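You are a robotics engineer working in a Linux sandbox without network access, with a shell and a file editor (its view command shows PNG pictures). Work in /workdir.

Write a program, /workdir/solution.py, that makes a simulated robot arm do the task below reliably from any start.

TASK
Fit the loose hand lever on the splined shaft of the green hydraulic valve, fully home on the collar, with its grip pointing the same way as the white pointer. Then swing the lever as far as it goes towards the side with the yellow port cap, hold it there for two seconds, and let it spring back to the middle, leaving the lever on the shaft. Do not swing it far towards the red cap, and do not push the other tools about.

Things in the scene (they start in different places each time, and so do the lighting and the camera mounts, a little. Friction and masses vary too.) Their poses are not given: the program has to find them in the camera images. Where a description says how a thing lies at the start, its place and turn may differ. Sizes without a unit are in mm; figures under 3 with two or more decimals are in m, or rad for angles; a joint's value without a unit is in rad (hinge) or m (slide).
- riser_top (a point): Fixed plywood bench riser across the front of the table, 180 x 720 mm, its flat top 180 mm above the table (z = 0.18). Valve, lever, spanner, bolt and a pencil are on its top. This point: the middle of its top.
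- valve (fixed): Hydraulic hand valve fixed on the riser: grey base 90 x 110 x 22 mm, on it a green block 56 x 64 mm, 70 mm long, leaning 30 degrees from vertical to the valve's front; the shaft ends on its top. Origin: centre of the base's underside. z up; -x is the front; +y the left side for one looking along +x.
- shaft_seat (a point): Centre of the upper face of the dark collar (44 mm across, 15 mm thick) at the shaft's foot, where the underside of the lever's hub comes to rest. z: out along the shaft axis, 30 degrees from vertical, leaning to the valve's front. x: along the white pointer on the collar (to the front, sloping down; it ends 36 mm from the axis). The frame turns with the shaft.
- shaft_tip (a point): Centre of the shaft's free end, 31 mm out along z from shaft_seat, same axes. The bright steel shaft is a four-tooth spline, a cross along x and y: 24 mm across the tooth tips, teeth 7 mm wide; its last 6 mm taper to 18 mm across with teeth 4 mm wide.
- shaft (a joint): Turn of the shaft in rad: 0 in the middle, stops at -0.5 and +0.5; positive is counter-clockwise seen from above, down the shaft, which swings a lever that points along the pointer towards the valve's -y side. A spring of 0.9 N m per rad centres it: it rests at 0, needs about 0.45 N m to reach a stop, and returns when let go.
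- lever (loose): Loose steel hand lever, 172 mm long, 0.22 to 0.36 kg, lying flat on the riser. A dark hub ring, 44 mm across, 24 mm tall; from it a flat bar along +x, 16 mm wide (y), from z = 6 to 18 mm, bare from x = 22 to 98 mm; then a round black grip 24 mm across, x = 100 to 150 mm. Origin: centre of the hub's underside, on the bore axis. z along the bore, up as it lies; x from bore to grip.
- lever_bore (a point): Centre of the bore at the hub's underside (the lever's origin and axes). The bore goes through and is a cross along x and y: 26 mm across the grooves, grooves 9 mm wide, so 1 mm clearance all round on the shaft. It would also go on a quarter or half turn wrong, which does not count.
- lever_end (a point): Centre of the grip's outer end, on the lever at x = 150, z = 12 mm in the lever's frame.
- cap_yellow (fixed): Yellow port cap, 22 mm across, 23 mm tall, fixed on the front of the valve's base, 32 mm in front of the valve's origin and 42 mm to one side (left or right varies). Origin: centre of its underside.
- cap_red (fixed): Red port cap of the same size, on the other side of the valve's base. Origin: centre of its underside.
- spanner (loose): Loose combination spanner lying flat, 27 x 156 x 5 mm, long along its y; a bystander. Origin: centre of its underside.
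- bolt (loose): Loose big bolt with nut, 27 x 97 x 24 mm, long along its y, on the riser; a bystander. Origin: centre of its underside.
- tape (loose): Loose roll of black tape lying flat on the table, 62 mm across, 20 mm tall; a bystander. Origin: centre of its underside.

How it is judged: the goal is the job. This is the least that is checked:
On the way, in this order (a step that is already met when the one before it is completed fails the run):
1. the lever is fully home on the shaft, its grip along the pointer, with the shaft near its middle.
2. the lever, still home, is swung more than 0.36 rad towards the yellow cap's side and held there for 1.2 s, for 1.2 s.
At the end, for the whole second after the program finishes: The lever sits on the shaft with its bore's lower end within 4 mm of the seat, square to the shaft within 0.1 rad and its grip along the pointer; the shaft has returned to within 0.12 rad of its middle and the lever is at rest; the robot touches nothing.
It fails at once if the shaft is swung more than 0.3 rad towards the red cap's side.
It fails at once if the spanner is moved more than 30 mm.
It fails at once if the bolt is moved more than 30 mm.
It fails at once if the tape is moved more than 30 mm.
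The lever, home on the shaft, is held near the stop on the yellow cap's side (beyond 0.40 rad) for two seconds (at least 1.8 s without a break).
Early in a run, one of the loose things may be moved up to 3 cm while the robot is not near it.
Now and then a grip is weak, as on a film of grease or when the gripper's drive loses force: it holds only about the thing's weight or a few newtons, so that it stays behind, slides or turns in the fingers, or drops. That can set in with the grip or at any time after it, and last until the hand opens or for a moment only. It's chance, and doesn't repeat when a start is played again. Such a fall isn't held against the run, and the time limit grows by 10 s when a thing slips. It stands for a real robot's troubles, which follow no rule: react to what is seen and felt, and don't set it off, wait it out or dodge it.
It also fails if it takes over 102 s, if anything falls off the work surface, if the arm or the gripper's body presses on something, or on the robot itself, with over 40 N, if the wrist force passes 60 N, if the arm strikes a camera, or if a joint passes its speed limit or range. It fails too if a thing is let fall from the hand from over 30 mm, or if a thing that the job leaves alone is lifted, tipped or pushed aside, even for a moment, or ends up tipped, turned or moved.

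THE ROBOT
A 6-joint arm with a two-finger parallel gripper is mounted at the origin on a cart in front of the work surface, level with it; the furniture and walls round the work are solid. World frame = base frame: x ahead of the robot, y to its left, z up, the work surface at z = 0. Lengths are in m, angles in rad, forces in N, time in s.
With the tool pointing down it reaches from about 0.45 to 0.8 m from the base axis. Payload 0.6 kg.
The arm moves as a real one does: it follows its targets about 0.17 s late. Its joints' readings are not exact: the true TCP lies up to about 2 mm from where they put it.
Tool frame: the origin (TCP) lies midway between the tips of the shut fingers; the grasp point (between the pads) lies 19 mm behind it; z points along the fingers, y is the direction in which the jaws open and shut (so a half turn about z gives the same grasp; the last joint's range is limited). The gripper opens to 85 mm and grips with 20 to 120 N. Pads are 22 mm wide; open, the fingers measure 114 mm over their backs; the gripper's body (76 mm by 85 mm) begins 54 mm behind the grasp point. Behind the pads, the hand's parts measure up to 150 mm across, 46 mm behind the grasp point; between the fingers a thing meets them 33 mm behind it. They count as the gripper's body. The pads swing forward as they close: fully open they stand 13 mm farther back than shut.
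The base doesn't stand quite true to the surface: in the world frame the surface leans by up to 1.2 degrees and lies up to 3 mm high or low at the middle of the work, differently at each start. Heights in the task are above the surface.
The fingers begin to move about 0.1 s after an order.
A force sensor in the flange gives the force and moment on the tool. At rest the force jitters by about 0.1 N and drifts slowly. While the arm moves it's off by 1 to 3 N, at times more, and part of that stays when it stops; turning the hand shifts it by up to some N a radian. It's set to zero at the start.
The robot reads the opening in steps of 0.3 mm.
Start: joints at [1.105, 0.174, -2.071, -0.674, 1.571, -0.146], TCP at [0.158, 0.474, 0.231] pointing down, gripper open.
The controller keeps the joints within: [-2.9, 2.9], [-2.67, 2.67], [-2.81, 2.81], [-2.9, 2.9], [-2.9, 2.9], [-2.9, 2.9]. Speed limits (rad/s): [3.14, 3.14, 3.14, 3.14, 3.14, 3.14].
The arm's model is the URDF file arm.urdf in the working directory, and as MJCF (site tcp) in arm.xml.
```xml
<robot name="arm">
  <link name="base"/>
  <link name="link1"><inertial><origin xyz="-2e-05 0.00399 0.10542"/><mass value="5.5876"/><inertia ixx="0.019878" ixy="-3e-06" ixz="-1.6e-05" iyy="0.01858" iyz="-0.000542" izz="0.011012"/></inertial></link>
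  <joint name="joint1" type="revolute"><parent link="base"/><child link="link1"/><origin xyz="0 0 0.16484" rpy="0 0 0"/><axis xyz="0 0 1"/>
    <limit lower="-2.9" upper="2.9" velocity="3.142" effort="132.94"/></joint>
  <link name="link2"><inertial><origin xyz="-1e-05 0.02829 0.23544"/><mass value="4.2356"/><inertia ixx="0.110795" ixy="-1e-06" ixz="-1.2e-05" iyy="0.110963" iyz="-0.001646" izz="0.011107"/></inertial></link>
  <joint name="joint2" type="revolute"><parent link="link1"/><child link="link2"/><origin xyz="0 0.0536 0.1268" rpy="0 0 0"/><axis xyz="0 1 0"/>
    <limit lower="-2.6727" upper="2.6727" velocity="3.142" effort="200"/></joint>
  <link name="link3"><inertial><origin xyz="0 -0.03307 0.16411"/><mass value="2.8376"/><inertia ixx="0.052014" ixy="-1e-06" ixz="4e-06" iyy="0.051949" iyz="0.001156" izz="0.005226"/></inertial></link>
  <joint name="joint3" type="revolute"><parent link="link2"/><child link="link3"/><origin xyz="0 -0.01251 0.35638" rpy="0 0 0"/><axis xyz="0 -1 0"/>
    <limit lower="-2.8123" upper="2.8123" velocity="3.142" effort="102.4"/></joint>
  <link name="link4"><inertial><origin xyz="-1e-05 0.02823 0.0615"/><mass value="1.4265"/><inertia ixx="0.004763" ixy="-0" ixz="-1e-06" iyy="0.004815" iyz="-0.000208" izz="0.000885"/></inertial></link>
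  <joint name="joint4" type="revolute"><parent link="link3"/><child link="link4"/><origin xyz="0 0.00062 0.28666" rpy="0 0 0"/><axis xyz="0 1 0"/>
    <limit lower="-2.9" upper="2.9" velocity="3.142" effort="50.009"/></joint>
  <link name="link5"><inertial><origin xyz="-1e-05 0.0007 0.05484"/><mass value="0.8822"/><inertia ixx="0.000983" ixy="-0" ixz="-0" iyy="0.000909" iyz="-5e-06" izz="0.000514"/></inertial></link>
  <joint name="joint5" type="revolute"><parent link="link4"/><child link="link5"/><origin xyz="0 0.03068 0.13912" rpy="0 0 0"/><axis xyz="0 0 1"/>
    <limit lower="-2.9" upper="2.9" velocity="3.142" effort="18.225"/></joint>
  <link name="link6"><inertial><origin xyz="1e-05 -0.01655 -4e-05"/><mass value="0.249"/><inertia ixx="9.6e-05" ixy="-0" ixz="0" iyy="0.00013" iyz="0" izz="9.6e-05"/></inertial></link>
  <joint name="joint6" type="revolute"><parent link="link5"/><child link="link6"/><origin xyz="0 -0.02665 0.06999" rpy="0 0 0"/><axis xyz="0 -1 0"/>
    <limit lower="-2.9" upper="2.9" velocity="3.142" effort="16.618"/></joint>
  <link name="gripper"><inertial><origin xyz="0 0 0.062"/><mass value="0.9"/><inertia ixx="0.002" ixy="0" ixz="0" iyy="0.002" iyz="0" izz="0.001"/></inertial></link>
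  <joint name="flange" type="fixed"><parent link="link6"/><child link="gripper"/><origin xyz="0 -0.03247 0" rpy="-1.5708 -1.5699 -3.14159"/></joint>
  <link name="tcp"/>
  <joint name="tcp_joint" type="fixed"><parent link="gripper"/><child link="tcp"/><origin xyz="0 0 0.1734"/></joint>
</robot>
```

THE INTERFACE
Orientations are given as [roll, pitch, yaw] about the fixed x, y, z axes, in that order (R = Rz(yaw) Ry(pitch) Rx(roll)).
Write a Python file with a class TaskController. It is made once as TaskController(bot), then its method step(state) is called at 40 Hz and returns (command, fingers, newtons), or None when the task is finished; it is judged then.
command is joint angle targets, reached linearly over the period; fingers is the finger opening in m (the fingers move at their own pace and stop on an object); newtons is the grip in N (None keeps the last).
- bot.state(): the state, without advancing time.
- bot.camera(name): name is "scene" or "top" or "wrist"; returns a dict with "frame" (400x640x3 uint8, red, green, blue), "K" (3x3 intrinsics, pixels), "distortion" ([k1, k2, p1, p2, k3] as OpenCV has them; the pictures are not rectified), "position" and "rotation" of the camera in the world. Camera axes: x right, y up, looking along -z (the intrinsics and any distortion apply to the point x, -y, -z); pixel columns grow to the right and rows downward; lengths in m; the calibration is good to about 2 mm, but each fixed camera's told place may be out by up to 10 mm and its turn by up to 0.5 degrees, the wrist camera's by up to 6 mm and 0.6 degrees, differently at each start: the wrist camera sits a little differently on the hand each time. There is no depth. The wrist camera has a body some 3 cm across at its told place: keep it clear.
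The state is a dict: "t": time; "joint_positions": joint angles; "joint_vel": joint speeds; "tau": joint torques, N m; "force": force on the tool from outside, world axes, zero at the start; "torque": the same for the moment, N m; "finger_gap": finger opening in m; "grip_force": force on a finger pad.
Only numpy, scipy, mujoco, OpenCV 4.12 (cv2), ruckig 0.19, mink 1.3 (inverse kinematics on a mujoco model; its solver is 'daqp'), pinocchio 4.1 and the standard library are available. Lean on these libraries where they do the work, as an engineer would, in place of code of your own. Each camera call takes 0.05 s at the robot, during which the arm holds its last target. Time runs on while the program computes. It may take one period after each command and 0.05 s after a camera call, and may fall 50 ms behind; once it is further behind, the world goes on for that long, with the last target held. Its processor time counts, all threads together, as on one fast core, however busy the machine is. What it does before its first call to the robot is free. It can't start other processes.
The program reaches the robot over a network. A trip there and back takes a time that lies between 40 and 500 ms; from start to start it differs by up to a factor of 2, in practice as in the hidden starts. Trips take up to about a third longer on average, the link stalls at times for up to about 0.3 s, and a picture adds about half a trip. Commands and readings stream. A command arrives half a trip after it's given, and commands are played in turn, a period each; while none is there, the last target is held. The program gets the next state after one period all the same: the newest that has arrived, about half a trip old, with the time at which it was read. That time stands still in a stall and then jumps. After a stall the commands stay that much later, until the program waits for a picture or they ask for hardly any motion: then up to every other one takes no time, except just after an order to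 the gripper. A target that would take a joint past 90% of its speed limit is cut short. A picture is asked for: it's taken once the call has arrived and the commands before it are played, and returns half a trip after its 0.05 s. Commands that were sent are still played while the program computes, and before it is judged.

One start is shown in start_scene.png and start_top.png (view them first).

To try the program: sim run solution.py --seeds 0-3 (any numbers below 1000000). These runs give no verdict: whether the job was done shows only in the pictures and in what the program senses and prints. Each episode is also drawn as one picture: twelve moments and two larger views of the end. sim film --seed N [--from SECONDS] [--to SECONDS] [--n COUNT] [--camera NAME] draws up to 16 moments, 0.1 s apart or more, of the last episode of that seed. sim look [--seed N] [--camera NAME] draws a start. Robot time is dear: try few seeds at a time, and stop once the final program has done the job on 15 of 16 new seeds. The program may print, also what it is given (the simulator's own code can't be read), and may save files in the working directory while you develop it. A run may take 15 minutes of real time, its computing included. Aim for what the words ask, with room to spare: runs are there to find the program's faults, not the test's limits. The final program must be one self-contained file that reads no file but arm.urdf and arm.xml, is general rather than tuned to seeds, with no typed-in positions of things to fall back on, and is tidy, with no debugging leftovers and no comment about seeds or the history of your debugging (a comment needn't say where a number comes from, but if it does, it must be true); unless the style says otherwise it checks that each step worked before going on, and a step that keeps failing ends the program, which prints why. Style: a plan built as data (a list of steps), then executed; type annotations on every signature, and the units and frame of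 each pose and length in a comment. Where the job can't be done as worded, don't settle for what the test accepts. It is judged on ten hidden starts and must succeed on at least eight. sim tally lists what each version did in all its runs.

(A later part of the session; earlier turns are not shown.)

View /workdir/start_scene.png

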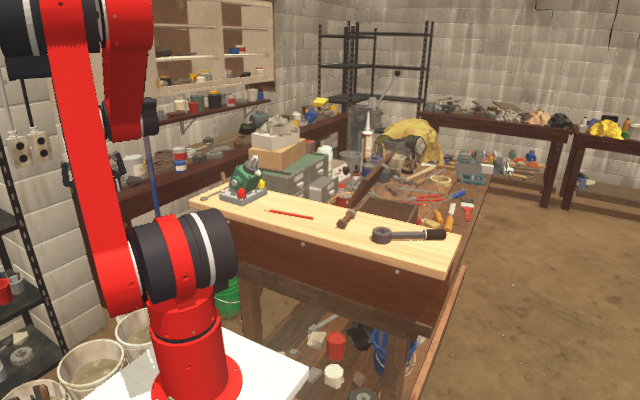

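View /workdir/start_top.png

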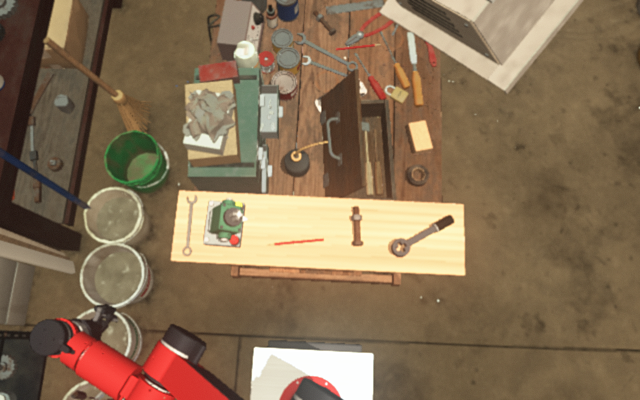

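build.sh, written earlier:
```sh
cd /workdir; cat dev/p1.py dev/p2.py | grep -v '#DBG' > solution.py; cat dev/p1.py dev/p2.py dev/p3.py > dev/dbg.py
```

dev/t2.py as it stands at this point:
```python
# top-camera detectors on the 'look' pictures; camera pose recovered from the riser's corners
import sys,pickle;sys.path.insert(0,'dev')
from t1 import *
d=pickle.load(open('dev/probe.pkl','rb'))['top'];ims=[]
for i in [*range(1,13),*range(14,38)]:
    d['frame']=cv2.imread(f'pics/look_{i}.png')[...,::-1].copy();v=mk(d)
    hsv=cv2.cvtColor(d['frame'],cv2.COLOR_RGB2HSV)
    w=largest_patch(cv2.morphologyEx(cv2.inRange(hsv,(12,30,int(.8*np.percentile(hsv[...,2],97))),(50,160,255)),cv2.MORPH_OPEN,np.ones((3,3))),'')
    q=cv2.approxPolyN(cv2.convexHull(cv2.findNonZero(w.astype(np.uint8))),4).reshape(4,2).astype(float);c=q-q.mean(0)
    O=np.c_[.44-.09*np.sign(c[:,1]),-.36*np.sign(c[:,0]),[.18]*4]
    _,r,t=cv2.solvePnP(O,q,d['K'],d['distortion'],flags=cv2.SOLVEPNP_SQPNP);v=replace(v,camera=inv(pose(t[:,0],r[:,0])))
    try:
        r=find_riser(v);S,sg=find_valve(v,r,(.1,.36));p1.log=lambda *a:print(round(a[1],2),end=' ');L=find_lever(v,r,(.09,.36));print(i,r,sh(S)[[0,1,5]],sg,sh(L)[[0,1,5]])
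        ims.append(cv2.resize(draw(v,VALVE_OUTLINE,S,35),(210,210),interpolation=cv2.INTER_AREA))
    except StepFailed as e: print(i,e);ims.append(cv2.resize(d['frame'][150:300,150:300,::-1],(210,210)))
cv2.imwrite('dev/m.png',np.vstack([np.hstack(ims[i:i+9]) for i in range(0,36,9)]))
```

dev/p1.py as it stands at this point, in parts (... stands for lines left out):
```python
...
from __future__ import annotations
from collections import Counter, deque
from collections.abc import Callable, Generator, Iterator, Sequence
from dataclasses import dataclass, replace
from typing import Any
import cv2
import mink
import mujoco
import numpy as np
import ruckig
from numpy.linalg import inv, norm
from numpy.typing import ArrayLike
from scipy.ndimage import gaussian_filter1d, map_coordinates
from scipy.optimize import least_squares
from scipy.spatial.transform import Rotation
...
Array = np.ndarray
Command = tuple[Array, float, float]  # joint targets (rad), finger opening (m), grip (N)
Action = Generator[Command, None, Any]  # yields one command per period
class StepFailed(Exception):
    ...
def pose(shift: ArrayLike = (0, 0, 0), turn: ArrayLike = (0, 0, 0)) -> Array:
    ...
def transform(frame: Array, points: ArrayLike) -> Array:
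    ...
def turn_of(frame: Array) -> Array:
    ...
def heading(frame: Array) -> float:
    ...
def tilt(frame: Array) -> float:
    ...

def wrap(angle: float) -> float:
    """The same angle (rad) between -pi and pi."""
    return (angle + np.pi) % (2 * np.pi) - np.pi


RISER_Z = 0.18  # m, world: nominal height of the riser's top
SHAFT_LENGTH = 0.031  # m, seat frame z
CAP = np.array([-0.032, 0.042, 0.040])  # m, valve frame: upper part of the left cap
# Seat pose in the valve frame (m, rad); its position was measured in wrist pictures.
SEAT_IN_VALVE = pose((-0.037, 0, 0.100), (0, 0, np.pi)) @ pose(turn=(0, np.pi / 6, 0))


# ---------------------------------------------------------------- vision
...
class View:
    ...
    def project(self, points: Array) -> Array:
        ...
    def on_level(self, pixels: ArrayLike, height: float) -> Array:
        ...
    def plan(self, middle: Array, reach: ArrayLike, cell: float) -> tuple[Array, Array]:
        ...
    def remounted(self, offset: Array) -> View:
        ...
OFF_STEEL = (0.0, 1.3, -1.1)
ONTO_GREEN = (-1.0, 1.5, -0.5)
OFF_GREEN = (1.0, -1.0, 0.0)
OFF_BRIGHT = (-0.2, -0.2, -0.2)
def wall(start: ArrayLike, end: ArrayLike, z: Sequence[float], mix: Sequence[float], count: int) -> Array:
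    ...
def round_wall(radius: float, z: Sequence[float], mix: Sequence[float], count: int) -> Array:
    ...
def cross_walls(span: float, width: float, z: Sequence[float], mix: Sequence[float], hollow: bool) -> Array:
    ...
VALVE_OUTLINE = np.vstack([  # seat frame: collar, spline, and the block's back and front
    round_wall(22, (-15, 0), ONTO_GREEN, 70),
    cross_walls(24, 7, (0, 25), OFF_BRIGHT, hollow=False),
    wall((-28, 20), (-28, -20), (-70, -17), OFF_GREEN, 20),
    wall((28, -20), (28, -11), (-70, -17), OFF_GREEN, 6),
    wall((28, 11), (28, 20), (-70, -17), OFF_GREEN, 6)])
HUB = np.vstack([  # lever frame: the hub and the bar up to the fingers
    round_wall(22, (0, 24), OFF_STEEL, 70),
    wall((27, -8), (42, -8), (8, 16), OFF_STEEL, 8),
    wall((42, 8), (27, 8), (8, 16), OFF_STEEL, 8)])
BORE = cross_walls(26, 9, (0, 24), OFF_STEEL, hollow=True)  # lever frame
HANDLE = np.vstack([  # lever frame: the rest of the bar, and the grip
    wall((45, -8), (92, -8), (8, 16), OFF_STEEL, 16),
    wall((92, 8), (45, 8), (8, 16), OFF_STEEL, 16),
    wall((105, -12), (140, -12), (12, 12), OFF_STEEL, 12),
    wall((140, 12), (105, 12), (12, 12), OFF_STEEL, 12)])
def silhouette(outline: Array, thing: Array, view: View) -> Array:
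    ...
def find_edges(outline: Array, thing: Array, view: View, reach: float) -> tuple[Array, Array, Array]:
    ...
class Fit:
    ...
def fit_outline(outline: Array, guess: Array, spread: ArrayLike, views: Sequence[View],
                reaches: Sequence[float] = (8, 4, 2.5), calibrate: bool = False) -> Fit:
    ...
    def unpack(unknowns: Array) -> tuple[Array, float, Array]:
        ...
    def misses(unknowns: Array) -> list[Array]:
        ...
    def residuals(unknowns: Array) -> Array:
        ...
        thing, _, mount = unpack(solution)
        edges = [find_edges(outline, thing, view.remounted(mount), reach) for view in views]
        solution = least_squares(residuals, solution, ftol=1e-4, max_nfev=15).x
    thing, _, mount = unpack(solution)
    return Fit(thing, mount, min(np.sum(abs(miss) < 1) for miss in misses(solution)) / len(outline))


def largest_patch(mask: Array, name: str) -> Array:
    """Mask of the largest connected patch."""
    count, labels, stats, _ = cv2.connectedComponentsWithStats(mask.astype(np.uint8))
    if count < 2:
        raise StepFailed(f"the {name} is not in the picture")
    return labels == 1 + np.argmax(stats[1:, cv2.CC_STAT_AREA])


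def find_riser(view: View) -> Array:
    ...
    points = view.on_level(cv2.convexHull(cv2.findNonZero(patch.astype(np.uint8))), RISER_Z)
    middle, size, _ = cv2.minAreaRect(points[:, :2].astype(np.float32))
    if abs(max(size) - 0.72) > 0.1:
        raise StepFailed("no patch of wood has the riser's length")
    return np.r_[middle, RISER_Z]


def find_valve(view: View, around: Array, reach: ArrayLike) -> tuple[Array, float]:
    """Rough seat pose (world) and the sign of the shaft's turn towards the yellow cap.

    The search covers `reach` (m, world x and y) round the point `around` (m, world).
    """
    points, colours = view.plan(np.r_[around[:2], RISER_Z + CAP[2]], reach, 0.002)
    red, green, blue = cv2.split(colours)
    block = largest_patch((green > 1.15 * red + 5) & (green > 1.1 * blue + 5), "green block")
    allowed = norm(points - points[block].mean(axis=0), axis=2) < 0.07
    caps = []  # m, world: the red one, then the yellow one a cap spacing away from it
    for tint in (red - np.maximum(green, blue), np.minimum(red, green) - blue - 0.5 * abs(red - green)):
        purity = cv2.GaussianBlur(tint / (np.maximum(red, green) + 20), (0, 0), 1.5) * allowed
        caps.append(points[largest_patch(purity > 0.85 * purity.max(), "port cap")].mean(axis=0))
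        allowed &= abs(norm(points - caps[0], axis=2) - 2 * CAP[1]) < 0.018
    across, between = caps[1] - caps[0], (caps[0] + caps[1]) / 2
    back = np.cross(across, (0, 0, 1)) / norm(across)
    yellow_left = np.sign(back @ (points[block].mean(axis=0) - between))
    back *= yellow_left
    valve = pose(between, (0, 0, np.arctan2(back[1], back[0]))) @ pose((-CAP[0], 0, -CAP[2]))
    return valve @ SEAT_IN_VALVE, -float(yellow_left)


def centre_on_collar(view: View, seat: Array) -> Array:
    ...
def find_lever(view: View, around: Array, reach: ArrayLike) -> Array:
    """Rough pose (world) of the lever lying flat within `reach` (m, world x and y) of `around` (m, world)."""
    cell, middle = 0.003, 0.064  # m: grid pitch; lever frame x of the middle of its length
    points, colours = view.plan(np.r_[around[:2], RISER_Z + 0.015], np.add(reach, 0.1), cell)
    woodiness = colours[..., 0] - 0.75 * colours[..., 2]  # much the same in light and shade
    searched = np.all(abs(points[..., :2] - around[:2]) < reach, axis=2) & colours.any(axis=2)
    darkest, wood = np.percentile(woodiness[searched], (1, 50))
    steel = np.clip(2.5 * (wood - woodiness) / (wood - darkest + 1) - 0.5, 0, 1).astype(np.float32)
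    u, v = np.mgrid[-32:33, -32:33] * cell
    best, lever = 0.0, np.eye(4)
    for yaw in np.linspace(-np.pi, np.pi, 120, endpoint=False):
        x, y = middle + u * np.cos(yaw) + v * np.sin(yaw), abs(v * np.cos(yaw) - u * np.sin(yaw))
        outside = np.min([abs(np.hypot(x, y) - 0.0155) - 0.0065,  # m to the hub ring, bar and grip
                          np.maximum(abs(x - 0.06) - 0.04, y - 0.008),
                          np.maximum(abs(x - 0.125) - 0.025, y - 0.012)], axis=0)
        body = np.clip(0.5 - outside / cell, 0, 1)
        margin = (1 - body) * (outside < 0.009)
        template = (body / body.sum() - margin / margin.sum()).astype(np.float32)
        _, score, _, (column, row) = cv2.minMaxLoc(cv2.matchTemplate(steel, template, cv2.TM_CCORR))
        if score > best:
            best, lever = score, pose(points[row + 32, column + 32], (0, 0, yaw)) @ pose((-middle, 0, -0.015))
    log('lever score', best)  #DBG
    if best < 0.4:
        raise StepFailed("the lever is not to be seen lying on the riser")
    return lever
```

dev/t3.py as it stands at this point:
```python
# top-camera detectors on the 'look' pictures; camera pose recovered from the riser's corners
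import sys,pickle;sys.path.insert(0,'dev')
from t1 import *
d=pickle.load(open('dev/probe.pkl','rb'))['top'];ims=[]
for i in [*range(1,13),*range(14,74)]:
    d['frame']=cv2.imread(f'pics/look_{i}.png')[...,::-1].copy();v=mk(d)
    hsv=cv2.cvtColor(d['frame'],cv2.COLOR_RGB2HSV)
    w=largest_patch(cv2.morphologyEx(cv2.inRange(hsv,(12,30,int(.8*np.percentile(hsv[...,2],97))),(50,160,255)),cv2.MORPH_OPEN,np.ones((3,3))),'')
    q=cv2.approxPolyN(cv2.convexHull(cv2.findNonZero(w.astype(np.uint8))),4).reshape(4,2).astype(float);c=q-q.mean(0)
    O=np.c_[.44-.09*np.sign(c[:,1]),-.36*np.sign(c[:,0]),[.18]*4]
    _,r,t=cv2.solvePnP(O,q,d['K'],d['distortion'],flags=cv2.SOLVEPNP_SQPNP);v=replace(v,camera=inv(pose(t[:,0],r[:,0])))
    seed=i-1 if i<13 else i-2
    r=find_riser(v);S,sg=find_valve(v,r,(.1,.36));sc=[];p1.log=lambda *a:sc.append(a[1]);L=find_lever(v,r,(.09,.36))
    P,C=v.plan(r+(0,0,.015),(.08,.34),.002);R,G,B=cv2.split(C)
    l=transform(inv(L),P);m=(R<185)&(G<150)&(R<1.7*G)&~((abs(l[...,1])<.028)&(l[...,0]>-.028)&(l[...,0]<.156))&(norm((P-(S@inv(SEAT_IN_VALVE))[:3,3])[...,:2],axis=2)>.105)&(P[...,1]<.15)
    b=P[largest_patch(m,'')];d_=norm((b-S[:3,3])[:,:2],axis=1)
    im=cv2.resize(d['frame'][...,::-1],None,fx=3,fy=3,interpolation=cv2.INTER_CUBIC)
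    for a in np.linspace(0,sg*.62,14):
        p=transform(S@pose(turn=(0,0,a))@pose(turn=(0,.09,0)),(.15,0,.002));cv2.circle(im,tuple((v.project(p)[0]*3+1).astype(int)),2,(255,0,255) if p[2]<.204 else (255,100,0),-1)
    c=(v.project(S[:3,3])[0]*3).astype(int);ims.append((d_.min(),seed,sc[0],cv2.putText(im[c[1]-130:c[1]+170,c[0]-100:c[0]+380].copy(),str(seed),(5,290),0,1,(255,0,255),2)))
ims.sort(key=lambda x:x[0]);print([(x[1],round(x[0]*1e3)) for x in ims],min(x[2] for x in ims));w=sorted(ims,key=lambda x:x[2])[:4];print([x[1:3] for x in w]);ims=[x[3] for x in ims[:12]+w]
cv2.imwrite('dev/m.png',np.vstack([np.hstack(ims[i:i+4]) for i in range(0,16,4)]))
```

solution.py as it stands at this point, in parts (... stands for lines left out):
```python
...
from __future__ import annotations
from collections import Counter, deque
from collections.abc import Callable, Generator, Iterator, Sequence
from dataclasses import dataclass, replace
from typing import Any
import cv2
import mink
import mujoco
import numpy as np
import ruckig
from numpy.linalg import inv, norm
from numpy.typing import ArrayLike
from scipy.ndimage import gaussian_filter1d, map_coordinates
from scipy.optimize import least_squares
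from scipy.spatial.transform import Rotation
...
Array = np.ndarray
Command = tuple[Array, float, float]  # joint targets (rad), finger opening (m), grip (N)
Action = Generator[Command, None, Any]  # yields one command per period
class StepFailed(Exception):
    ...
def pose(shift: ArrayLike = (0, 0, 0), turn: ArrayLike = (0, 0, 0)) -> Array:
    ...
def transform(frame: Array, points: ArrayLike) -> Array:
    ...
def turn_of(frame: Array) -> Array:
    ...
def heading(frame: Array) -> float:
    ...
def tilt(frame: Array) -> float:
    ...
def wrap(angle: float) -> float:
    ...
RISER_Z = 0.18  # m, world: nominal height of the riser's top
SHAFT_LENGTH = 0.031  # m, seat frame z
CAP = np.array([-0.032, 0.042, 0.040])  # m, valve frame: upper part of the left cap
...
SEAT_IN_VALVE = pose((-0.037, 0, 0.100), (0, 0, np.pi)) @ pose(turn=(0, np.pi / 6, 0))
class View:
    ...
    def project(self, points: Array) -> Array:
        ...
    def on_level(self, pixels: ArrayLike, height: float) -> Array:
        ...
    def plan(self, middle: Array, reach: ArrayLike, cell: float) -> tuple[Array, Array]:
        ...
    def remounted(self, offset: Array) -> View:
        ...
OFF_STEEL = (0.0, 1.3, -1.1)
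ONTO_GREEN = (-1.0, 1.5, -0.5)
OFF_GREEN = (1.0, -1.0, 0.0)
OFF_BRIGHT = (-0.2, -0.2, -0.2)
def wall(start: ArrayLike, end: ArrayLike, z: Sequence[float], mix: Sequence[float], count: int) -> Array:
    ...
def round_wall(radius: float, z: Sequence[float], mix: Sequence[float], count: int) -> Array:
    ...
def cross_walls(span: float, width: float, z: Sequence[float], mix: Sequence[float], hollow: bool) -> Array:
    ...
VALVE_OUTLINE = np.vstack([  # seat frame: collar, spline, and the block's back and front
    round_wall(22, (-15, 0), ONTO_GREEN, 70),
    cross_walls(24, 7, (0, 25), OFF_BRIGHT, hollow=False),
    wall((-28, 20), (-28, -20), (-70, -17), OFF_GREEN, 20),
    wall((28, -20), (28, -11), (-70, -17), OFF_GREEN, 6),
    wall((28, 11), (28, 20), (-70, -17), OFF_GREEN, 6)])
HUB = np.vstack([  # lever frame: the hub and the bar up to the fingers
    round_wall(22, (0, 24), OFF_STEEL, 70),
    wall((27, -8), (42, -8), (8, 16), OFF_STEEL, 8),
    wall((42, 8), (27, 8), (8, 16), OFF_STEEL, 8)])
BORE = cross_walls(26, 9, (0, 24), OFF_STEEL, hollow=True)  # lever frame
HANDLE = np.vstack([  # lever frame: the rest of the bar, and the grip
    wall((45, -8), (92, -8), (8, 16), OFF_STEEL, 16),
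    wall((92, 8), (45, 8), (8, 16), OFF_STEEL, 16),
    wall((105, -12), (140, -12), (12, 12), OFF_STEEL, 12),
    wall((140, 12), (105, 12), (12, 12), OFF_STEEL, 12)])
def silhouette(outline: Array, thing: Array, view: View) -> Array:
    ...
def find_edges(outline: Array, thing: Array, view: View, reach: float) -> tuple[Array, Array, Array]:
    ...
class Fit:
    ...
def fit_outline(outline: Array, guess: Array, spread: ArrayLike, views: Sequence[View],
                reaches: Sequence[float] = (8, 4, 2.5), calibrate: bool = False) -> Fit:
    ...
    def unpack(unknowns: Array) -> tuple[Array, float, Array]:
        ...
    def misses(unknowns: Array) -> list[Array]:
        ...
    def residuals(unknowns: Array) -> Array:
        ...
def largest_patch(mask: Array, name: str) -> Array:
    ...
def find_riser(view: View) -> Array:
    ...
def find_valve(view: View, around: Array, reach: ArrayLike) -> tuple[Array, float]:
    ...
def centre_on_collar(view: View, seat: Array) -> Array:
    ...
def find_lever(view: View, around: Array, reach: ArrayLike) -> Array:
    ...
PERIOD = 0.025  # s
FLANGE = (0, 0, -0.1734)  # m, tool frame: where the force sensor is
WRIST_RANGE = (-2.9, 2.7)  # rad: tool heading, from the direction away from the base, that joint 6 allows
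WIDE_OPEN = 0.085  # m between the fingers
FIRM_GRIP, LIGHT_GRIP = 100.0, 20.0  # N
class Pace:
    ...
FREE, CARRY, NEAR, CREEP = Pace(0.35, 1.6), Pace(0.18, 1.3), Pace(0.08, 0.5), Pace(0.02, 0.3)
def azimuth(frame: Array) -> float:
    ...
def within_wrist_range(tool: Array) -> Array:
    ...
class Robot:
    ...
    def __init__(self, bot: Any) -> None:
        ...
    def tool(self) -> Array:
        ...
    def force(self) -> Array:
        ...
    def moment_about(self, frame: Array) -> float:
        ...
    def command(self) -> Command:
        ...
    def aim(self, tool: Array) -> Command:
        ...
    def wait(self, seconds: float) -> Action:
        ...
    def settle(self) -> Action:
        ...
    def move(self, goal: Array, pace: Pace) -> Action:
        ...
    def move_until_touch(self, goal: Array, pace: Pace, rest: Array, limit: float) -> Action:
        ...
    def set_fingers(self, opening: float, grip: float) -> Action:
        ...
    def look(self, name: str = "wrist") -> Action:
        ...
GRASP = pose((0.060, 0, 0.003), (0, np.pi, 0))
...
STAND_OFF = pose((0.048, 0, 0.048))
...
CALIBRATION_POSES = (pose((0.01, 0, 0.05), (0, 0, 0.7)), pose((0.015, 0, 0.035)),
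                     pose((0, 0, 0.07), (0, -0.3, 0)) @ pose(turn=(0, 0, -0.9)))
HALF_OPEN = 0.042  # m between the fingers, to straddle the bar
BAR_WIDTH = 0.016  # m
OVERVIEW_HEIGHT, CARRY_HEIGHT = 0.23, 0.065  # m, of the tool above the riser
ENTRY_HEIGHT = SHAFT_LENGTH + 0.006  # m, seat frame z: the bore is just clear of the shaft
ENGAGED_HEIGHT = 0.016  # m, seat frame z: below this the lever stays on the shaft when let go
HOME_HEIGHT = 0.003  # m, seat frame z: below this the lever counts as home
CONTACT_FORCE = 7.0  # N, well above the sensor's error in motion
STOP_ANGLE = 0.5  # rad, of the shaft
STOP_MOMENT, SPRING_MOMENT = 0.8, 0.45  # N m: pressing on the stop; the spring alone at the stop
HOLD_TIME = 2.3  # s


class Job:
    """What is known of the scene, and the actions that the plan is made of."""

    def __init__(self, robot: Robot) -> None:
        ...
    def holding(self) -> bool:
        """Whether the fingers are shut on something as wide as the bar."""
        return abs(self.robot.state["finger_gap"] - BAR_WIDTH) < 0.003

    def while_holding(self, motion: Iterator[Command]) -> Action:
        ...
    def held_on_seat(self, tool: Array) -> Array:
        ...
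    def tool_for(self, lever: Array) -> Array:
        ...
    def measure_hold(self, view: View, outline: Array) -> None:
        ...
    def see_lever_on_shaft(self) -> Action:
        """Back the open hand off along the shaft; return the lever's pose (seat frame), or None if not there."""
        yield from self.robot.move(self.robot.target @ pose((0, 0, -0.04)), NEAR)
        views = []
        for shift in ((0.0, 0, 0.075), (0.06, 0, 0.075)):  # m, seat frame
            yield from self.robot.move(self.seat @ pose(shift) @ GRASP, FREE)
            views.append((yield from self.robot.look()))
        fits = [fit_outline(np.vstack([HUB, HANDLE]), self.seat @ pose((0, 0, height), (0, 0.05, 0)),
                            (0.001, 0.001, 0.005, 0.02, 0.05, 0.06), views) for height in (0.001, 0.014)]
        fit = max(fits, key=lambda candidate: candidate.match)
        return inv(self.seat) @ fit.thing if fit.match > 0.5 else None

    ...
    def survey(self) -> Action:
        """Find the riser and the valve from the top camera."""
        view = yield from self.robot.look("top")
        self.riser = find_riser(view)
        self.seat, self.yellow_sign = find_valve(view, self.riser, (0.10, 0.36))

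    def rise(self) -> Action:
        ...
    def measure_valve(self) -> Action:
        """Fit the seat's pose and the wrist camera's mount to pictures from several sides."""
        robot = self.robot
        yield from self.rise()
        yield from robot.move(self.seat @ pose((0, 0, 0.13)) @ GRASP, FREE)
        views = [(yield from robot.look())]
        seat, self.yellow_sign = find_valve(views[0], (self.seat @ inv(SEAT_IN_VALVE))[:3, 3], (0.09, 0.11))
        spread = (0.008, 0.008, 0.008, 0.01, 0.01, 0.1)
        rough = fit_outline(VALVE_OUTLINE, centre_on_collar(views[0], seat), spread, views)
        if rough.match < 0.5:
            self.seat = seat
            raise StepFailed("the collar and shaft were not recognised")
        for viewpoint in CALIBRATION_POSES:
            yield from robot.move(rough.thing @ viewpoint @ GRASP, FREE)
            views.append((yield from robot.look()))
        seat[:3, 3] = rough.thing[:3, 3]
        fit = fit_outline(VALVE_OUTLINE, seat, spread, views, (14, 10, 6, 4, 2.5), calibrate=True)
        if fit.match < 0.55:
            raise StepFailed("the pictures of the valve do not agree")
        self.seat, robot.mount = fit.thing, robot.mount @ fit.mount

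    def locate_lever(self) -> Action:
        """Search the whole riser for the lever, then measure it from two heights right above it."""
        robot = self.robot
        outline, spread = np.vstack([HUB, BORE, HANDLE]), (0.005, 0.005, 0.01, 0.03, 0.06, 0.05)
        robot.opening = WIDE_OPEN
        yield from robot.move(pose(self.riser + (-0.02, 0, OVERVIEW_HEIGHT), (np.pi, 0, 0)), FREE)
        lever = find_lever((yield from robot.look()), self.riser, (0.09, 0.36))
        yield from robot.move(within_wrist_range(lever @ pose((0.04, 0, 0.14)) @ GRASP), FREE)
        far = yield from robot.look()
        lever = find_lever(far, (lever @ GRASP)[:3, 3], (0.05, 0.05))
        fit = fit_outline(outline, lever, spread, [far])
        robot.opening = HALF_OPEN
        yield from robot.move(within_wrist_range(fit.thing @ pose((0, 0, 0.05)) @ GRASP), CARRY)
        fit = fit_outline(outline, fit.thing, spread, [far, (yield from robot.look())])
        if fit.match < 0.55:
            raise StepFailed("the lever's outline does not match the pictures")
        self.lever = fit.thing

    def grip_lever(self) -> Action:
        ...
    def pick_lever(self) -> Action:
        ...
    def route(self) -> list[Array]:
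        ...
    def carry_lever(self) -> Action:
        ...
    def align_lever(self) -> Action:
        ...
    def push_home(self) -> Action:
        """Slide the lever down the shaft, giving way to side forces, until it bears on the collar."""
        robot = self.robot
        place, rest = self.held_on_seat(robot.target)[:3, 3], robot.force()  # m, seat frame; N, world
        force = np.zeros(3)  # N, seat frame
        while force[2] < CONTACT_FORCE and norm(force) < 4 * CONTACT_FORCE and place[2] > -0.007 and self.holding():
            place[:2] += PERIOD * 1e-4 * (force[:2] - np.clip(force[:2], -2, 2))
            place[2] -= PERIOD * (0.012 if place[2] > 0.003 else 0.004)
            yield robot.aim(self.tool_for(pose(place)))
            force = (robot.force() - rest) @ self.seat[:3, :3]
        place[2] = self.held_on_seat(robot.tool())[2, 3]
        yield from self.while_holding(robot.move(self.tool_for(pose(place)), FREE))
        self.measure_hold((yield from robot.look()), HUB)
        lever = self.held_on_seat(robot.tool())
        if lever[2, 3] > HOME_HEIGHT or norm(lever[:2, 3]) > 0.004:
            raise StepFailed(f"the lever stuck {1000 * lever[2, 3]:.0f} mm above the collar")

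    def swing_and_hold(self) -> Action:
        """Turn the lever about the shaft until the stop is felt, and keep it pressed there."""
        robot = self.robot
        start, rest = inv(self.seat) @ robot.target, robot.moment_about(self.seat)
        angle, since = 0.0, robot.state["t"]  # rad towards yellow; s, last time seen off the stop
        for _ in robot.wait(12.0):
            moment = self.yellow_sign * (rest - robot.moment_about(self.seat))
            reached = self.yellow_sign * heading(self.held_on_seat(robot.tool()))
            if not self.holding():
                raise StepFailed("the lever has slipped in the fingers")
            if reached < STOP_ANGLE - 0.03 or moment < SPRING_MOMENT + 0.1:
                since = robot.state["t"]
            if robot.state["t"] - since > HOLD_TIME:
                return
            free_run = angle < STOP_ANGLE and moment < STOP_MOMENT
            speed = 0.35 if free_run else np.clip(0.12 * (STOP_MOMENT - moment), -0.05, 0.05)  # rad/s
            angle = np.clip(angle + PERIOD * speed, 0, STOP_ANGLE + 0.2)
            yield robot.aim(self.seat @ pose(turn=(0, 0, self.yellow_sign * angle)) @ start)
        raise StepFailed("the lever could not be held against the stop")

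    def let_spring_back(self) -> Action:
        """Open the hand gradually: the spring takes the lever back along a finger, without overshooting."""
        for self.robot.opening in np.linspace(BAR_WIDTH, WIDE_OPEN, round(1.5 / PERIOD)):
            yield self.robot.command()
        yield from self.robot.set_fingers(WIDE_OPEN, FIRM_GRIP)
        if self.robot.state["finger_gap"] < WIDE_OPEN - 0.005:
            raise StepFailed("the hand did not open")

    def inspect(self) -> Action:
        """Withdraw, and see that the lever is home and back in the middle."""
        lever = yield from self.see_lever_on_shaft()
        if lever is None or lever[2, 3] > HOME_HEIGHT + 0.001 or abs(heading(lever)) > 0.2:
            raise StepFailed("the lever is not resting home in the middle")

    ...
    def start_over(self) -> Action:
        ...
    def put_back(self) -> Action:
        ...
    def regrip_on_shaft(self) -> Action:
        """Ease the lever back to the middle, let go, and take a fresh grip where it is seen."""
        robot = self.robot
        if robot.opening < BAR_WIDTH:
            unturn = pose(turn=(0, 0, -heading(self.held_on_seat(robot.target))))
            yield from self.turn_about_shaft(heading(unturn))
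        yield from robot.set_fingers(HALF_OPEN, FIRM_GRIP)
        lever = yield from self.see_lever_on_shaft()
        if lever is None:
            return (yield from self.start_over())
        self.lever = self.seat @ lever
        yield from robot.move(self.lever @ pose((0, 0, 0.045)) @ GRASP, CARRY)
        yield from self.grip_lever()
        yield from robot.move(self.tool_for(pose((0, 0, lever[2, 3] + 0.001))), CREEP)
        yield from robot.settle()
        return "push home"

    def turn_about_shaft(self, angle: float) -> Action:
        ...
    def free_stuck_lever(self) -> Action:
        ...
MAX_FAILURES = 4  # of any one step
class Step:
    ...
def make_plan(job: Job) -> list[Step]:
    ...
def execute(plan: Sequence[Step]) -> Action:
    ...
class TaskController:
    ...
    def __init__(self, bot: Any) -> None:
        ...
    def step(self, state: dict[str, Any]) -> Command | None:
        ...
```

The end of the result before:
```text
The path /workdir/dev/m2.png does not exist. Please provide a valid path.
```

```bash
cd /workdir; sed -i 's/\[\*range(1,13),\*range(14,38)\]/range(38,74)/' dev/t2.py; python3 dev/t2.py | paste - -; python3 -c "
import cv2,numpy as np
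ims=[cv2.putText(cv2.imread(f'pics/look_{i}.png')[140:310,150:490].copy(),str(i),(5,165),0,.6,(255,0,255),2) for i in range(38,74)]
cv2.imwrite('dev/m2.png',np.vstack([np.hstack(ims[i:i+6]) for i in range(0,36,6)]))"
```

View /workdir/dev/m2.png

```text
0.79 38 [ 0.44 -0.    0.18] [435.41 181.17 -95.32] 1.0 [ 416.09 -171.54  -93.  ]	0.76 39 [ 0.44 -0.    0.18] [431.81 179.78 -87.78] 1.0 [ 403.03 -222.83  -45.  ]
0.83 40 [ 0.44 -0.    0.18] [466.2  139.12 -88.97] -1.0 [ 412.93 -320.08   90.  ]	0.81 41 [0.44 0.   0.18] [454.9  143.43 -98.21] -1.0 [ 491.19 -132.79 -132.  ]
0.79 42 [0.44 0.   0.18] [ 417.79  192.74 -104.53] -1.0 [ 411.62 -176.17  -87.  ]	0.78 43 [ 0.44 -0.    0.18] [445.99 144.06 -84.54] -1.0 [ 392.4  -173.34  -75.  ]
0.82 44 [0.44 0.   0.18] [453.27 167.88 -87.04] 1.0 [ 432.28 -189.71 -111.  ]	0.77 45 [ 0.44 -0.    0.18] [459.15 144.54 -84.37] 1.0 [ 455.94 -110.34  -75.  ]
0.79 46 [0.44 0.   0.18] [446.85 176.29 -80.9 ] 1.0 [ 398.12 -177.55  -99.  ]	0.54 47 [0.42 0.01 0.18] [ 429.63  334.36 -155.72] -1.0 [437.04 -62.65 -75.  ]
0.77 48 [0.44 0.   0.18] [435.59 185.04 -90.16] 1.0 [ 416.13 -175.04  -69.  ]	0.81 49 [ 0.44 -0.    0.18] [ 436.1   152.86 -103.36] 1.0 [ 413.39 -305.11   96.  ]
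0.81 50 [0.44 0.   0.18] [440.52 177.67 -88.25] -1.0 [ 461.27 -270.82   99.  ]	0.8 51 [0.44 0.   0.18] [446.58 203.36 -90.  ] 1.0 [ 489.23 -298.99  114.  ]
0.79 52 [ 0.44 -0.    0.18] [432.31 177.51 -80.58] 1.0 [ 381.68 -199.34   48.  ]	0.81 53 [0.44 0.   0.18] [ 432.11  187.82 -100.15] -1.0 [ 434.79 -111.47  -78.  ]
0.78 54 [0.44 0.   0.18] [ 444.05  155.41 -105.11] 1.0 [ 486.53 -256.45   84.  ]	0.81 55 [0.44 0.   0.18] [464.6  123.83 -82.05] -1.0 [ 425.71 -265.41   72.  ]
0.79 56 [0.44 0.   0.18] [458.25 118.27 -91.26] -1.0 [ 465.43 -149.93 -126.  ]	0.83 57 [ 0.44 -0.    0.18] [421.16 177.21 -99.78] -1.0 [ 431.6  -302.26   72.  ]
0.83 58 [ 0.44 -0.    0.18] [457.48 163.98 -86.77] 1.0 [ 458.84 -259.56   81.  ]	0.76 59 [ 0.44 -0.    0.18] [432.66 165.63 -96.9 ] -1.0 [ 420.59 -204.99 -108.  ]
0.82 60 [0.44 0.   0.18] [ 421.09  181.36 -100.72] -1.0 [ 462.01 -177.82 -111.  ]	0.79 61 [0.44 0.   0.18] [434.96 170.51 -95.5 ] -1.0 [ 434.87 -142.02  -78.  ]
0.79 62 [0.44 0.   0.18] [467.33  59.01 -81.37] 1.0 [ 440.4  -136.96  -75.  ]	0.81 63 [ 0.44 -0.    0.18] [437.6  198.65 -87.35] -1.0 [ 398.3  -187.53  -69.  ]
0.82 64 [ 0.44 -0.    0.18] [453.94 107.15 -98.48] -1.0 [ 388.88 -302.86   33.  ]	0.81 65 [ 0.44 -0.    0.18] [445.51 174.99 -92.32] 1.0 [ 470.75 -139.81  -78.  ]
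0.79 66 [0.44 0.   0.18] [444.04 171.4  -97.62] -1.0 [ 427.71 -131.57  -93.  ]	0.79 67 [ 0.44 -0.    0.18] [ 433.59  155.27 -100.76] -1.0 [ 422.45 -169.21  -63.  ]
0.76 68 [ 0.44 -0.    0.18] [421.99 209.23 -90.18] -1.0 [ 416.07 -268.91   72.  ]	0.8 69 [ 0.44 -0.    0.18] [451.7  162.5  -98.57] 1.0 [ 437.89 -102.42  -84.  ]
0.8 70 [0.44 0.   0.18] [447.91 179.63 -89.85] 1.0 [ 420.33 -135.16  -81.  ]	0.8 71 [ 0.44 -0.    0.18] [446.52 161.41 -86.52] 1.0 [ 446.48 -249.66   78.  ]
0.79 72 [ 0.44 -0.    0.18] [430.6  202.05 -80.51] 1.0 [ 423.22 -180.36  -84.  ]	0.24 73 the lever is not to be seen lying on the riser
```

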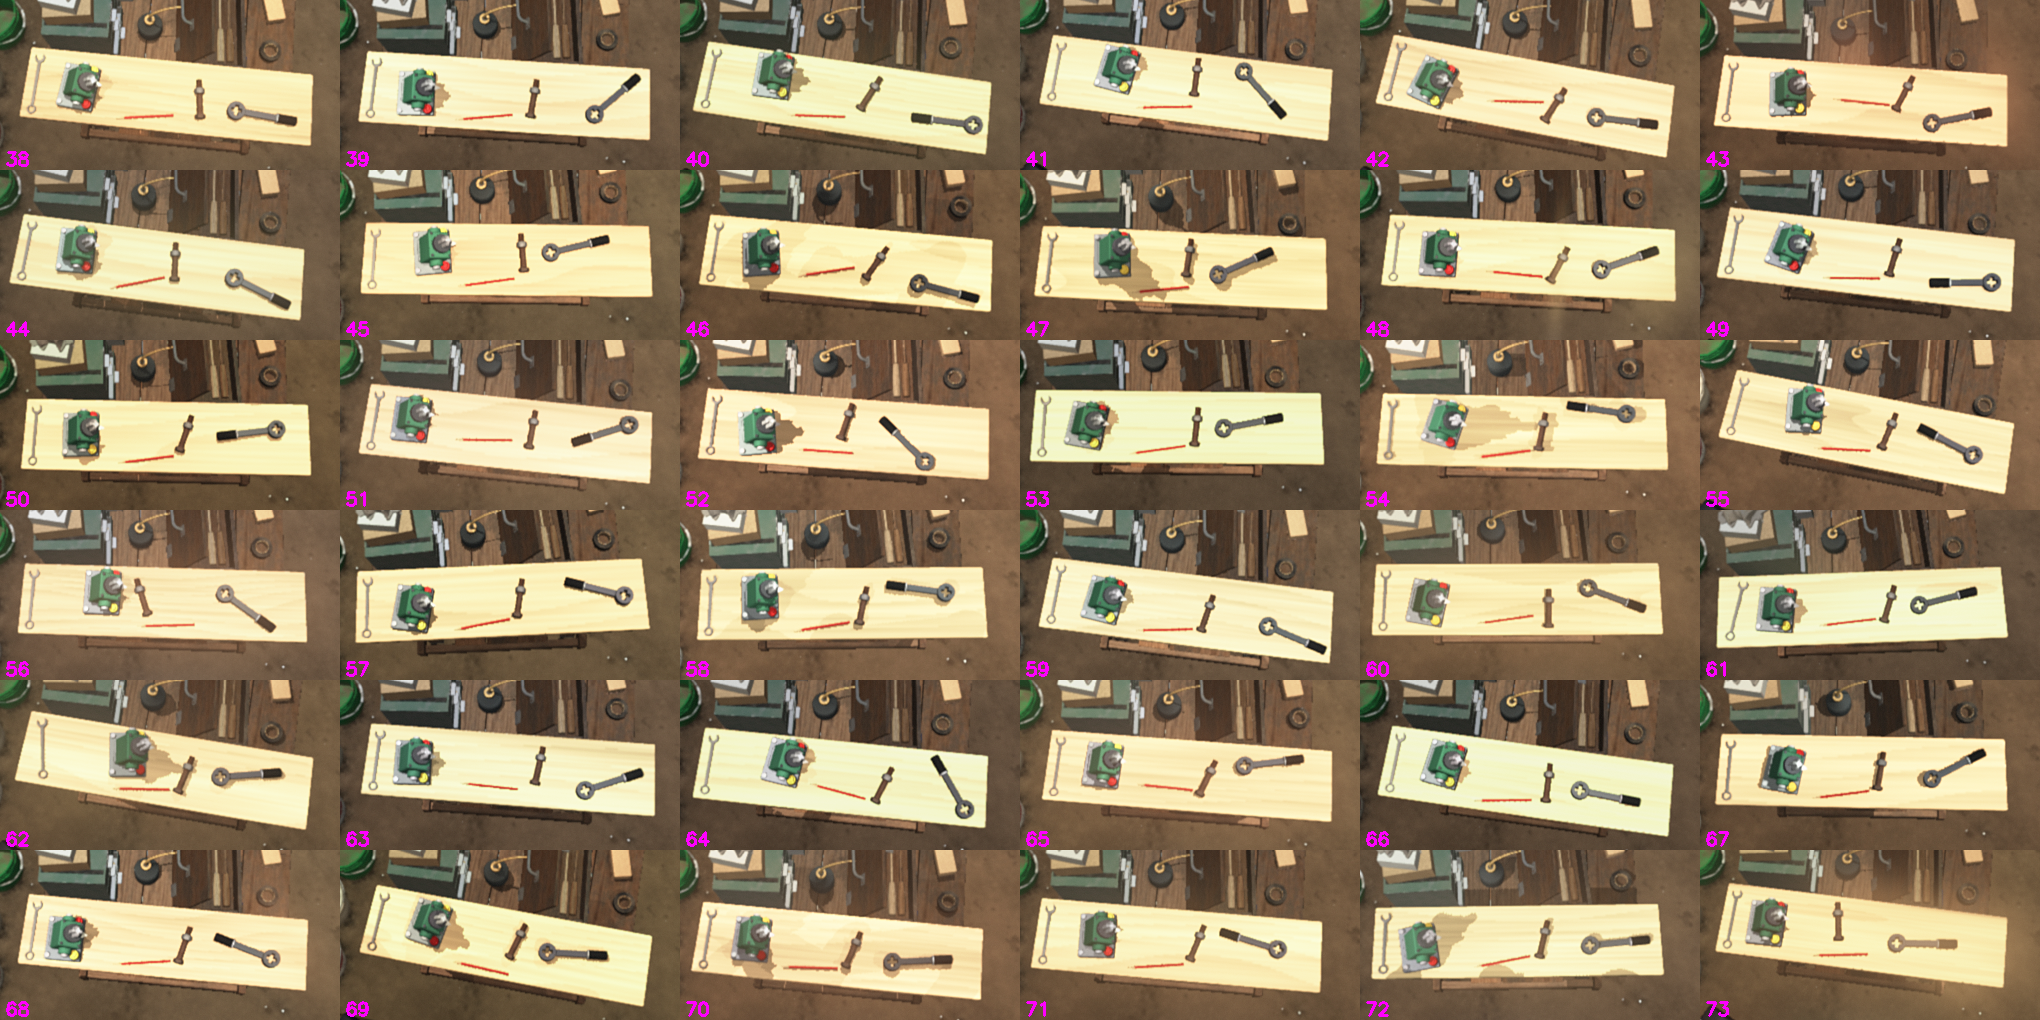

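```bash
cd /workdir; python3 - <<'E'
def cut(s,a,b,new):
    i=s.index(a);j=s.index(b,i) if b else len(s);return s[:i]+new+s[j:]
s=open('dev/p1.py').read()
s=cut(s,"def largest_patch","def find_valve",'''def peak_centre(points: Array, score: Array, name: str) -> Array:
    """Centre (m, world) of the patch of grid points round the highest score."""
    if not score.max() > 0:
        raise StepFailed(f"the {name} is not in the picture")
    labels = cv2.connectedComponents((score > 0.85 * score.max()).astype(np.uint8))[1]
    return points[labels == labels.flat[np.argmax(score)]].mean(axis=0)


def find_riser(view: View) -> Array:
    """Middle (m, world) of the riser's top: where a rectangle of its size is palest."""
    cell = 0.004  # m
    points, colours = view.plan(view.on_level(view.intrinsics[:2, 2], RISER_Z)[0], (0.4, 0.7), cell)
    size = np.round(RISER_SIZE[::-1] / cell).astype(int)
    paleness = cv2.blur(colours[..., 1], tuple(size), borderType=cv2.BORDER_CONSTANT)
    if paleness.max() < 1.3 * np.median(colours[..., 1]):
        raise StepFailed("the riser is not in the picture")
    return points.reshape(-1, 3)[np.argmax(paleness)]


''')
s=s.replace("SHAFT_LENGTH =","RISER_SIZE = np.array([0.18, 0.72])  # m, along world x and y\nSHAFT_LENGTH =")
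s=cut(s,"    block = largest_patch","    caps = []",'''    dark_green = cv2.GaussianBlur(green - 1.25 * red, (0, 0), 7)
    block = peak_centre(points, dark_green - np.median(dark_green), "green block")
    allowed = norm(points - block, axis=2) < 0.075
''')
s=s.replace('points[largest_patch(purity > 0.85 * purity.max(), "port cap")].mean(axis=0)','peak_centre(points, purity, "port cap")').replace("points[block].mean(axis=0)","block")
s=s.replace("    back *= yellow_left\n","    back *= yellow_left\n    log('block', 1e3 * back @ (block - between), 1e3 * norm(across))  #DBG\n")
s=cut(s,"    searched = np.all","    u, v = np.mgrid","")
s=cut(s,"        margin = (1 - body)","        if score > best",'''        window = np.float32(outside < 0.009) / np.float32(np.sum(outside < 0.009))
        shape = np.float32(np.sum(window * body) - body)
        mean, square, product = (cv2.matchTemplate(image, kernel, cv2.TM_CCORR) for image, kernel in (
            (woodiness, window), (woodiness ** 2, window), (woodiness, window * shape)))
        correlation = product / np.sqrt((square - mean ** 2 + noise ** 2) * np.sum(window * shape ** 2))
        _, score, _, (column, row) = cv2.minMaxLoc(correlation)
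''')
s=s.replace("    u, v = np.mgrid","    noise = 8.0  # colour levels\n    u, v = np.mgrid").replace("0.75 * colours[..., 2]  # much the same in light and shade","0.65 * colours[..., 2]  # high for wood even in shade").replace("np.pi, 120,","np.pi, 90,").replace("best < 0.4","best < 0.5")
open('dev/p1.py','w').write(s)

s=open('dev/p2.py').read()
s=s.replace('return abs(self.robot.state["finger_gap"] - BAR_WIDTH) < 0.003','return BAR_WIDTH - 0.006 < self.robot.state["finger_gap"] < BAR_WIDTH + 0.003')
s=s.replace("as wide as the bar.","as wide as the bar, allowing for the pads' give.")
s=s.replace("self.riser, (0.10, 0.36)","self.riser, RISER_SIZE / 2").replace("self.riser, (0.09, 0.36)","self.riser, RISER_SIZE / 2")
s=s.replace("(self.seat @ inv(SEAT_IN_VALVE))[:3, 3], (0.09, 0.11)","(self.seat @ inv(SEAT_IN_VALVE))[:3, 3], (0.075, 0.11)")
s=cut(s,"STOP_MOMENT, SPRING","HOLD_TIME",'''SPRING_RATE = 0.9  # N m / rad
STOP_MOMENT = 0.25  # N m beyond the spring's: the stop is felt
PAD_RETREAT = 0.013  # m, tool frame z, from shut to wide open
''')
s=s.replace("HOME_HEIGHT = 0.003","HOME_HEIGHT = 0.0035")
s=s.replace('''mm above the collar")
''','''mm above the collar")
        if force[2] >= CONTACT_FORCE:  # touch gives the collar's height better than the pictures do
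            self.seat = self.seat @ pose((0, 0, lever[2, 3]))
''')
s=cut(s,"        angle, since = 0.0","        raise StepFailed(\"the lever could not",'''        angle, since = 0.0, robot.state["t"]  # rad towards yellow; s, last time off the stop
        drag = deque([0.0], maxlen=12)  # N m: friction and sensor error just short of the stop
        for _ in self.while_holding(robot.wait(10.0)):
            reached = self.yellow_sign * heading(self.held_on_seat(robot.tool()))
            excess = self.yellow_sign * (rest - robot.moment_about(self.seat)) - SPRING_RATE * reached
            if reached < STOP_ANGLE:
                drag.append(excess)
                if excess > 5 * STOP_MOMENT:
                    raise StepFailed("the lever is blocked short of the stop")
            if reached < STOP_ANGLE or excess - np.median(drag) < STOP_MOMENT:
                since = robot.state["t"]
                angle = min(angle + PERIOD * (0.35 if angle < STOP_ANGLE else 0.07), STOP_ANGLE + 0.25)
            elif robot.state["t"] - since > HOLD_TIME:
                log('held', angle, reached, excess, np.median(drag))  #DBG
                return
            yield robot.aim(self.seat @ pose(turn=(0, 0, self.yellow_sign * angle)) @ start)
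''')
s=cut(s,"        for self.robot.opening in","    def inspect",'''        robot, start = self.robot, self.robot.target
        for opening in np.linspace(robot.state["finger_gap"], WIDE_OPEN, round(1.2 / PERIOD)):
            robot.opening = opening
            # The hand sinks as the pads draw back, or they would drag the lever up the shaft.
            yield robot.aim(start @ pose((0, 0, PAD_RETREAT * (opening / WIDE_OPEN) ** 2)))
        yield from self.turn_about_shaft(-0.6 * heading(self.held_on_seat(start)))
        yield from robot.settle()

''')
s=s.replace('''            unturn = pose(turn=(0, 0, -heading(self.held_on_seat(robot.target))))
            yield from self.turn_about_shaft(heading(unturn))''','''            yield from self.turn_about_shaft(-heading(self.held_on_seat(robot.target)))''')
s=s.replace("pose((0, 0, -0.04)), NEAR","pose((0, 0, -0.05)), CARRY").replace("((0.0, 0, 0.075), (0.06, 0, 0.075))","((0.02, 0.025, 0.075), (0.02, -0.025, 0.075))")
open('dev/p2.py','w').write(s)
for f in ('dev/t2.py',):
    s=open(f).read()
    s=s.replace("range(38,74)","[*range(1,13),*range(14,74)]").replace("d=pickle","""def largest_patch(m,n):
    c,l,st,_=cv2.connectedComponentsWithStats(m.astype(np.uint8));k=st[:,4]>4000;k[0]=0;k&=st[:,1]<300;return k[l]
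d=pickle""",1).replace("print(i,r,sh(S)[[0,1,5]],sg,sh(L)[[0,1,5]])","print(i,(r[:2]*1e3).round(),sh(S)[[0,1,5]].round(),sg,sh(L)[[0,1,5]].round())")
    open(f,'w').write(s)
E
sh dev/build.sh; python3 dev/t2.py | paste - -
```

```text
block 39.56290040627001 87.48385763797957	0.87 1 [440.   3.] [ 438.  196. -106.] 1.0 [ 446. -177.  -88.]
34.64 0.9 2 [442.   1.] [454. 145. -81.] 1.0 [428. -98. -64.]	38.2 0.88 3 [439.   3.] [ 435.  178. -103.] 1.0 [ 484. -182.   88.]
36.54 0.88 4 [442.  -0.] [466. 173. -91.] 1.0 [ 420. -161.  -68.]	37.99 0.91 5 [441.   1.] [ 440.  158. -104.] 1.0 [ 437. -271.   92.]
34.73 0.87 6 [442.   3.] [421. 200. -99.] -1.0 [ 435. -108.  -96.]	36.35 0.91 7 [439.   3.] [446. 125. -96.] -1.0 [ 404. -295.   48.]
37.51 0.88 8 [440.   2.] [ 435.  199. -101.] 1.0 [ 411. -257.   64.]	34.21 0.9 9 [442.   3.] [459. 191. -86.] -1.0 [ 497. -149. -120.]
35.9 0.86 10 [439.   1.] [426. 209. -85.] -1.0 [ 441. -243.   96.]	36.92 0.86 11 [442.   3.] [ 448.  174. -102.] 1.0 [ 423. -155.  -68.]
39.24 0.9 12 [442.   1.] [ 422.  177. -106.] -1.0 [ 398. -191.  -92.]	36.88 0.86 14 [441.   1.] [ 442.  183. -102.] 1.0 [ 441. -108.  -80.]
39.94 0.9 15 [441.   2.] [441. 203. -99.] 1.0 [ 457. -113.  -84.]	19.34 0.5 16 [  492. -1030.] [ 531. -798.  117.] 1.0 [  551. -1458.    96.]
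34.28 0.91 17 [440.   3.] [ 447.  112. -105.] -1.0 [ 409. -276.   76.]	36.5 0.89 18 [440.   3.] [428. 183. -97.] 1.0 [ 470. -220.   96.]
50.28 0.42 19 the lever is not to be seen lying on the riser	36.2 0.88 20 [441.   4.] [ 443.  176. -104.] -1.0 [ 466. -279.  100.]
36.61 0.91 21 [442.  -0.] [ 429.  174. -105.] -1.0 [ 468. -199.  -84.]	36.42 0.83 22 [438.   2.] [437. 171. -92.] -1.0 [ 480. -278.   80.]
36.36 0.88 23 [441.   3.] [ 438.  198. -103.] -1.0 [ 435. -170. -104.]	35.28 0.91 24 [442.   2.] [465. 118. -89.] -1.0 [ 430. -285.   72.]
40.92 0.91 25 [440.   2.] [ 424.  199. -102.] 1.0 [ 482. -184.  -96.]	36.87 0.83 26 [441.   1.] [456. 187. -93.] 1.0 [ 433. -125. -120.]
37.61 0.85 27 [441.   1.] [456. 105. -95.] 1.0 [ 405. -167.  -72.]	35.0 0.88 28 [439.   1.] [451. 165. -87.] -1.0 [ 460. -216.   96.]
36.27 0.9 29 [440.   1.] [454. 199. -97.] 1.0 [ 450. -145.  -76.]	38.62 0.88 30 [441.   3.] [ 417.  182. -105.] 1.0 [ 488. -157. -112.]
37.34 0.86 31 [440.   2.] [438. 152. -99.] 1.0 [ 395. -201.  -60.]	31.51 0.91 32 [442.   2.] [462. 111. -91.] -1.0 [ 442. -175. -116.]
35.65 0.89 33 [438.   3.] [444. 175. -94.] 1.0 [ 392. -299.   84.]	34.63 0.88 34 [440.   3.] [456. 187. -97.] -1.0 [ 417. -196.  -84.]
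37.17 0.91 35 [442.   3.] [453. 191. -99.] 1.0 [ 471. -147.  -92.]	36.82 0.9 36 [442.   2.] [441. 199. -88.] -1.0 [ 486. -277.  112.]
37.08 0.87 37 [442.   4.] [438. 174. -82.] -1.0 [ 452. -319.   84.]	37.85 0.9 38 [443.   2.] [436. 181. -95.] 1.0 [ 418. -172.  -96.]
36.99 0.86 39 [442.   1.] [432. 180. -88.] 1.0 [ 404. -222.  -48.]	36.36 0.9 40 [442.   2.] [466. 139. -89.] -1.0 [ 416. -321.   92.]
35.55 0.9 41 [440.   1.] [455. 143. -98.] -1.0 [ 491. -133. -132.]	37.75 0.9 42 [438.   3.] [ 418.  193. -105.] -1.0 [ 414. -177.  -88.]
35.48 0.87 43 [439.  -0.] [446. 144. -84.] -1.0 [ 392. -173.  -76.]	37.23 0.89 44 [439.   4.] [453. 167. -87.] 1.0 [ 428. -188. -108.]
35.55 0.91 45 [439.   3.] [459. 145. -84.] 1.0 [ 456. -110.  -76.]	35.95 0.89 46 [442.   2.] [447. 176. -81.] 1.0 [ 401. -179. -100.]
37.05 0.9 47 [440.   3.] [466. 134. -85.] -1.0 [423. -90. -64.]	36.71 0.92 48 [441.   3.] [436. 185. -90.] 1.0 [ 416. -175.  -68.]
37.61 0.9 49 [440.   1.] [ 436.  153. -103.] 1.0 [ 413. -307.   96.]	35.26 0.83 50 [439.   3.] [441. 178. -88.] -1.0 [ 464. -271.  100.]
36.49 0.87 51 [440.   4.] [447. 203. -90.] 1.0 [ 487. -297.  112.]	38.42 0.89 52 [442.   1.] [432. 178. -81.] 1.0 [ 380. -201.   48.]
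36.42 0.86 53 [440.   1.] [ 432.  188. -100.] -1.0 [ 437. -111.  -80.]	39.93 0.86 54 [440.   3.] [ 444.  155. -105.] 1.0 [ 486. -257.   84.]
29.67 0.53 55 [  501. -1021.] [  553. -1059.   167.] 1.0 [ 561. -899.  -80.]	34.38 0.87 56 [440.   1.] [458. 118. -91.] -1.0 [ 463. -148. -124.]
35.62 0.9 57 [440.   1.] [ 421.  177. -100.] -1.0 [ 431. -301.   72.]	36.8 0.88 58 [440.   2.] [457. 164. -87.] 1.0 [ 458. -260.   80.]
36.41 0.86 59 [440.  -0.] [433. 165. -97.] -1.0 [ 423. -204. -108.]	34.92 0.91 60 [438.   3.] [ 421.  181. -100.] -1.0 [ 464. -176. -112.]
35.46 0.85 61 [439.   1.] [435. 171. -96.] -1.0 [ 439. -144.  -80.]	36.46 0.93 62 [441.   1.] [466.  59. -81.] 1.0 [ 440. -136.  -76.]
35.57 0.91 63 [441.  -0.] [438. 199. -87.] -1.0 [ 398. -188.  -68.]	35.03 0.91 64 [440.   2.] [454. 107. -98.] -1.0 [ 387. -303.   32.]
34.74 0.89 65 [438.   3.] [446. 175. -92.] 1.0 [ 471. -136.  -80.]	36.61 0.88 66 [441.   4.] [444. 172. -98.] -1.0 [ 427. -131.  -92.]
35.27 0.86 67 [441.   2.] [ 434.  155. -100.] -1.0 [ 420. -171.  -60.]	36.74 0.88 68 [441.   2.] [422. 209. -90.] -1.0 [ 417. -267.   72.]
38.03 0.9 69 [438.   1.] [452. 163. -99.] 1.0 [ 437. -105.  -84.]	37.79 0.85 70 [440.   1.] [446. 179. -89.] 1.0 [ 416. -135.  -80.]
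36.16 0.87 71 [438.   1.] [446. 161. -86.] 1.0 [ 446. -248.   76.]	38.44 0.89 72 [438.   2.] [431. 202. -80.] 1.0 [ 422. -178.  -84.]
35.39 0.84 73 [440.   4.] [437. 205. -90.] -1.0 [426. -84. -84.]
```

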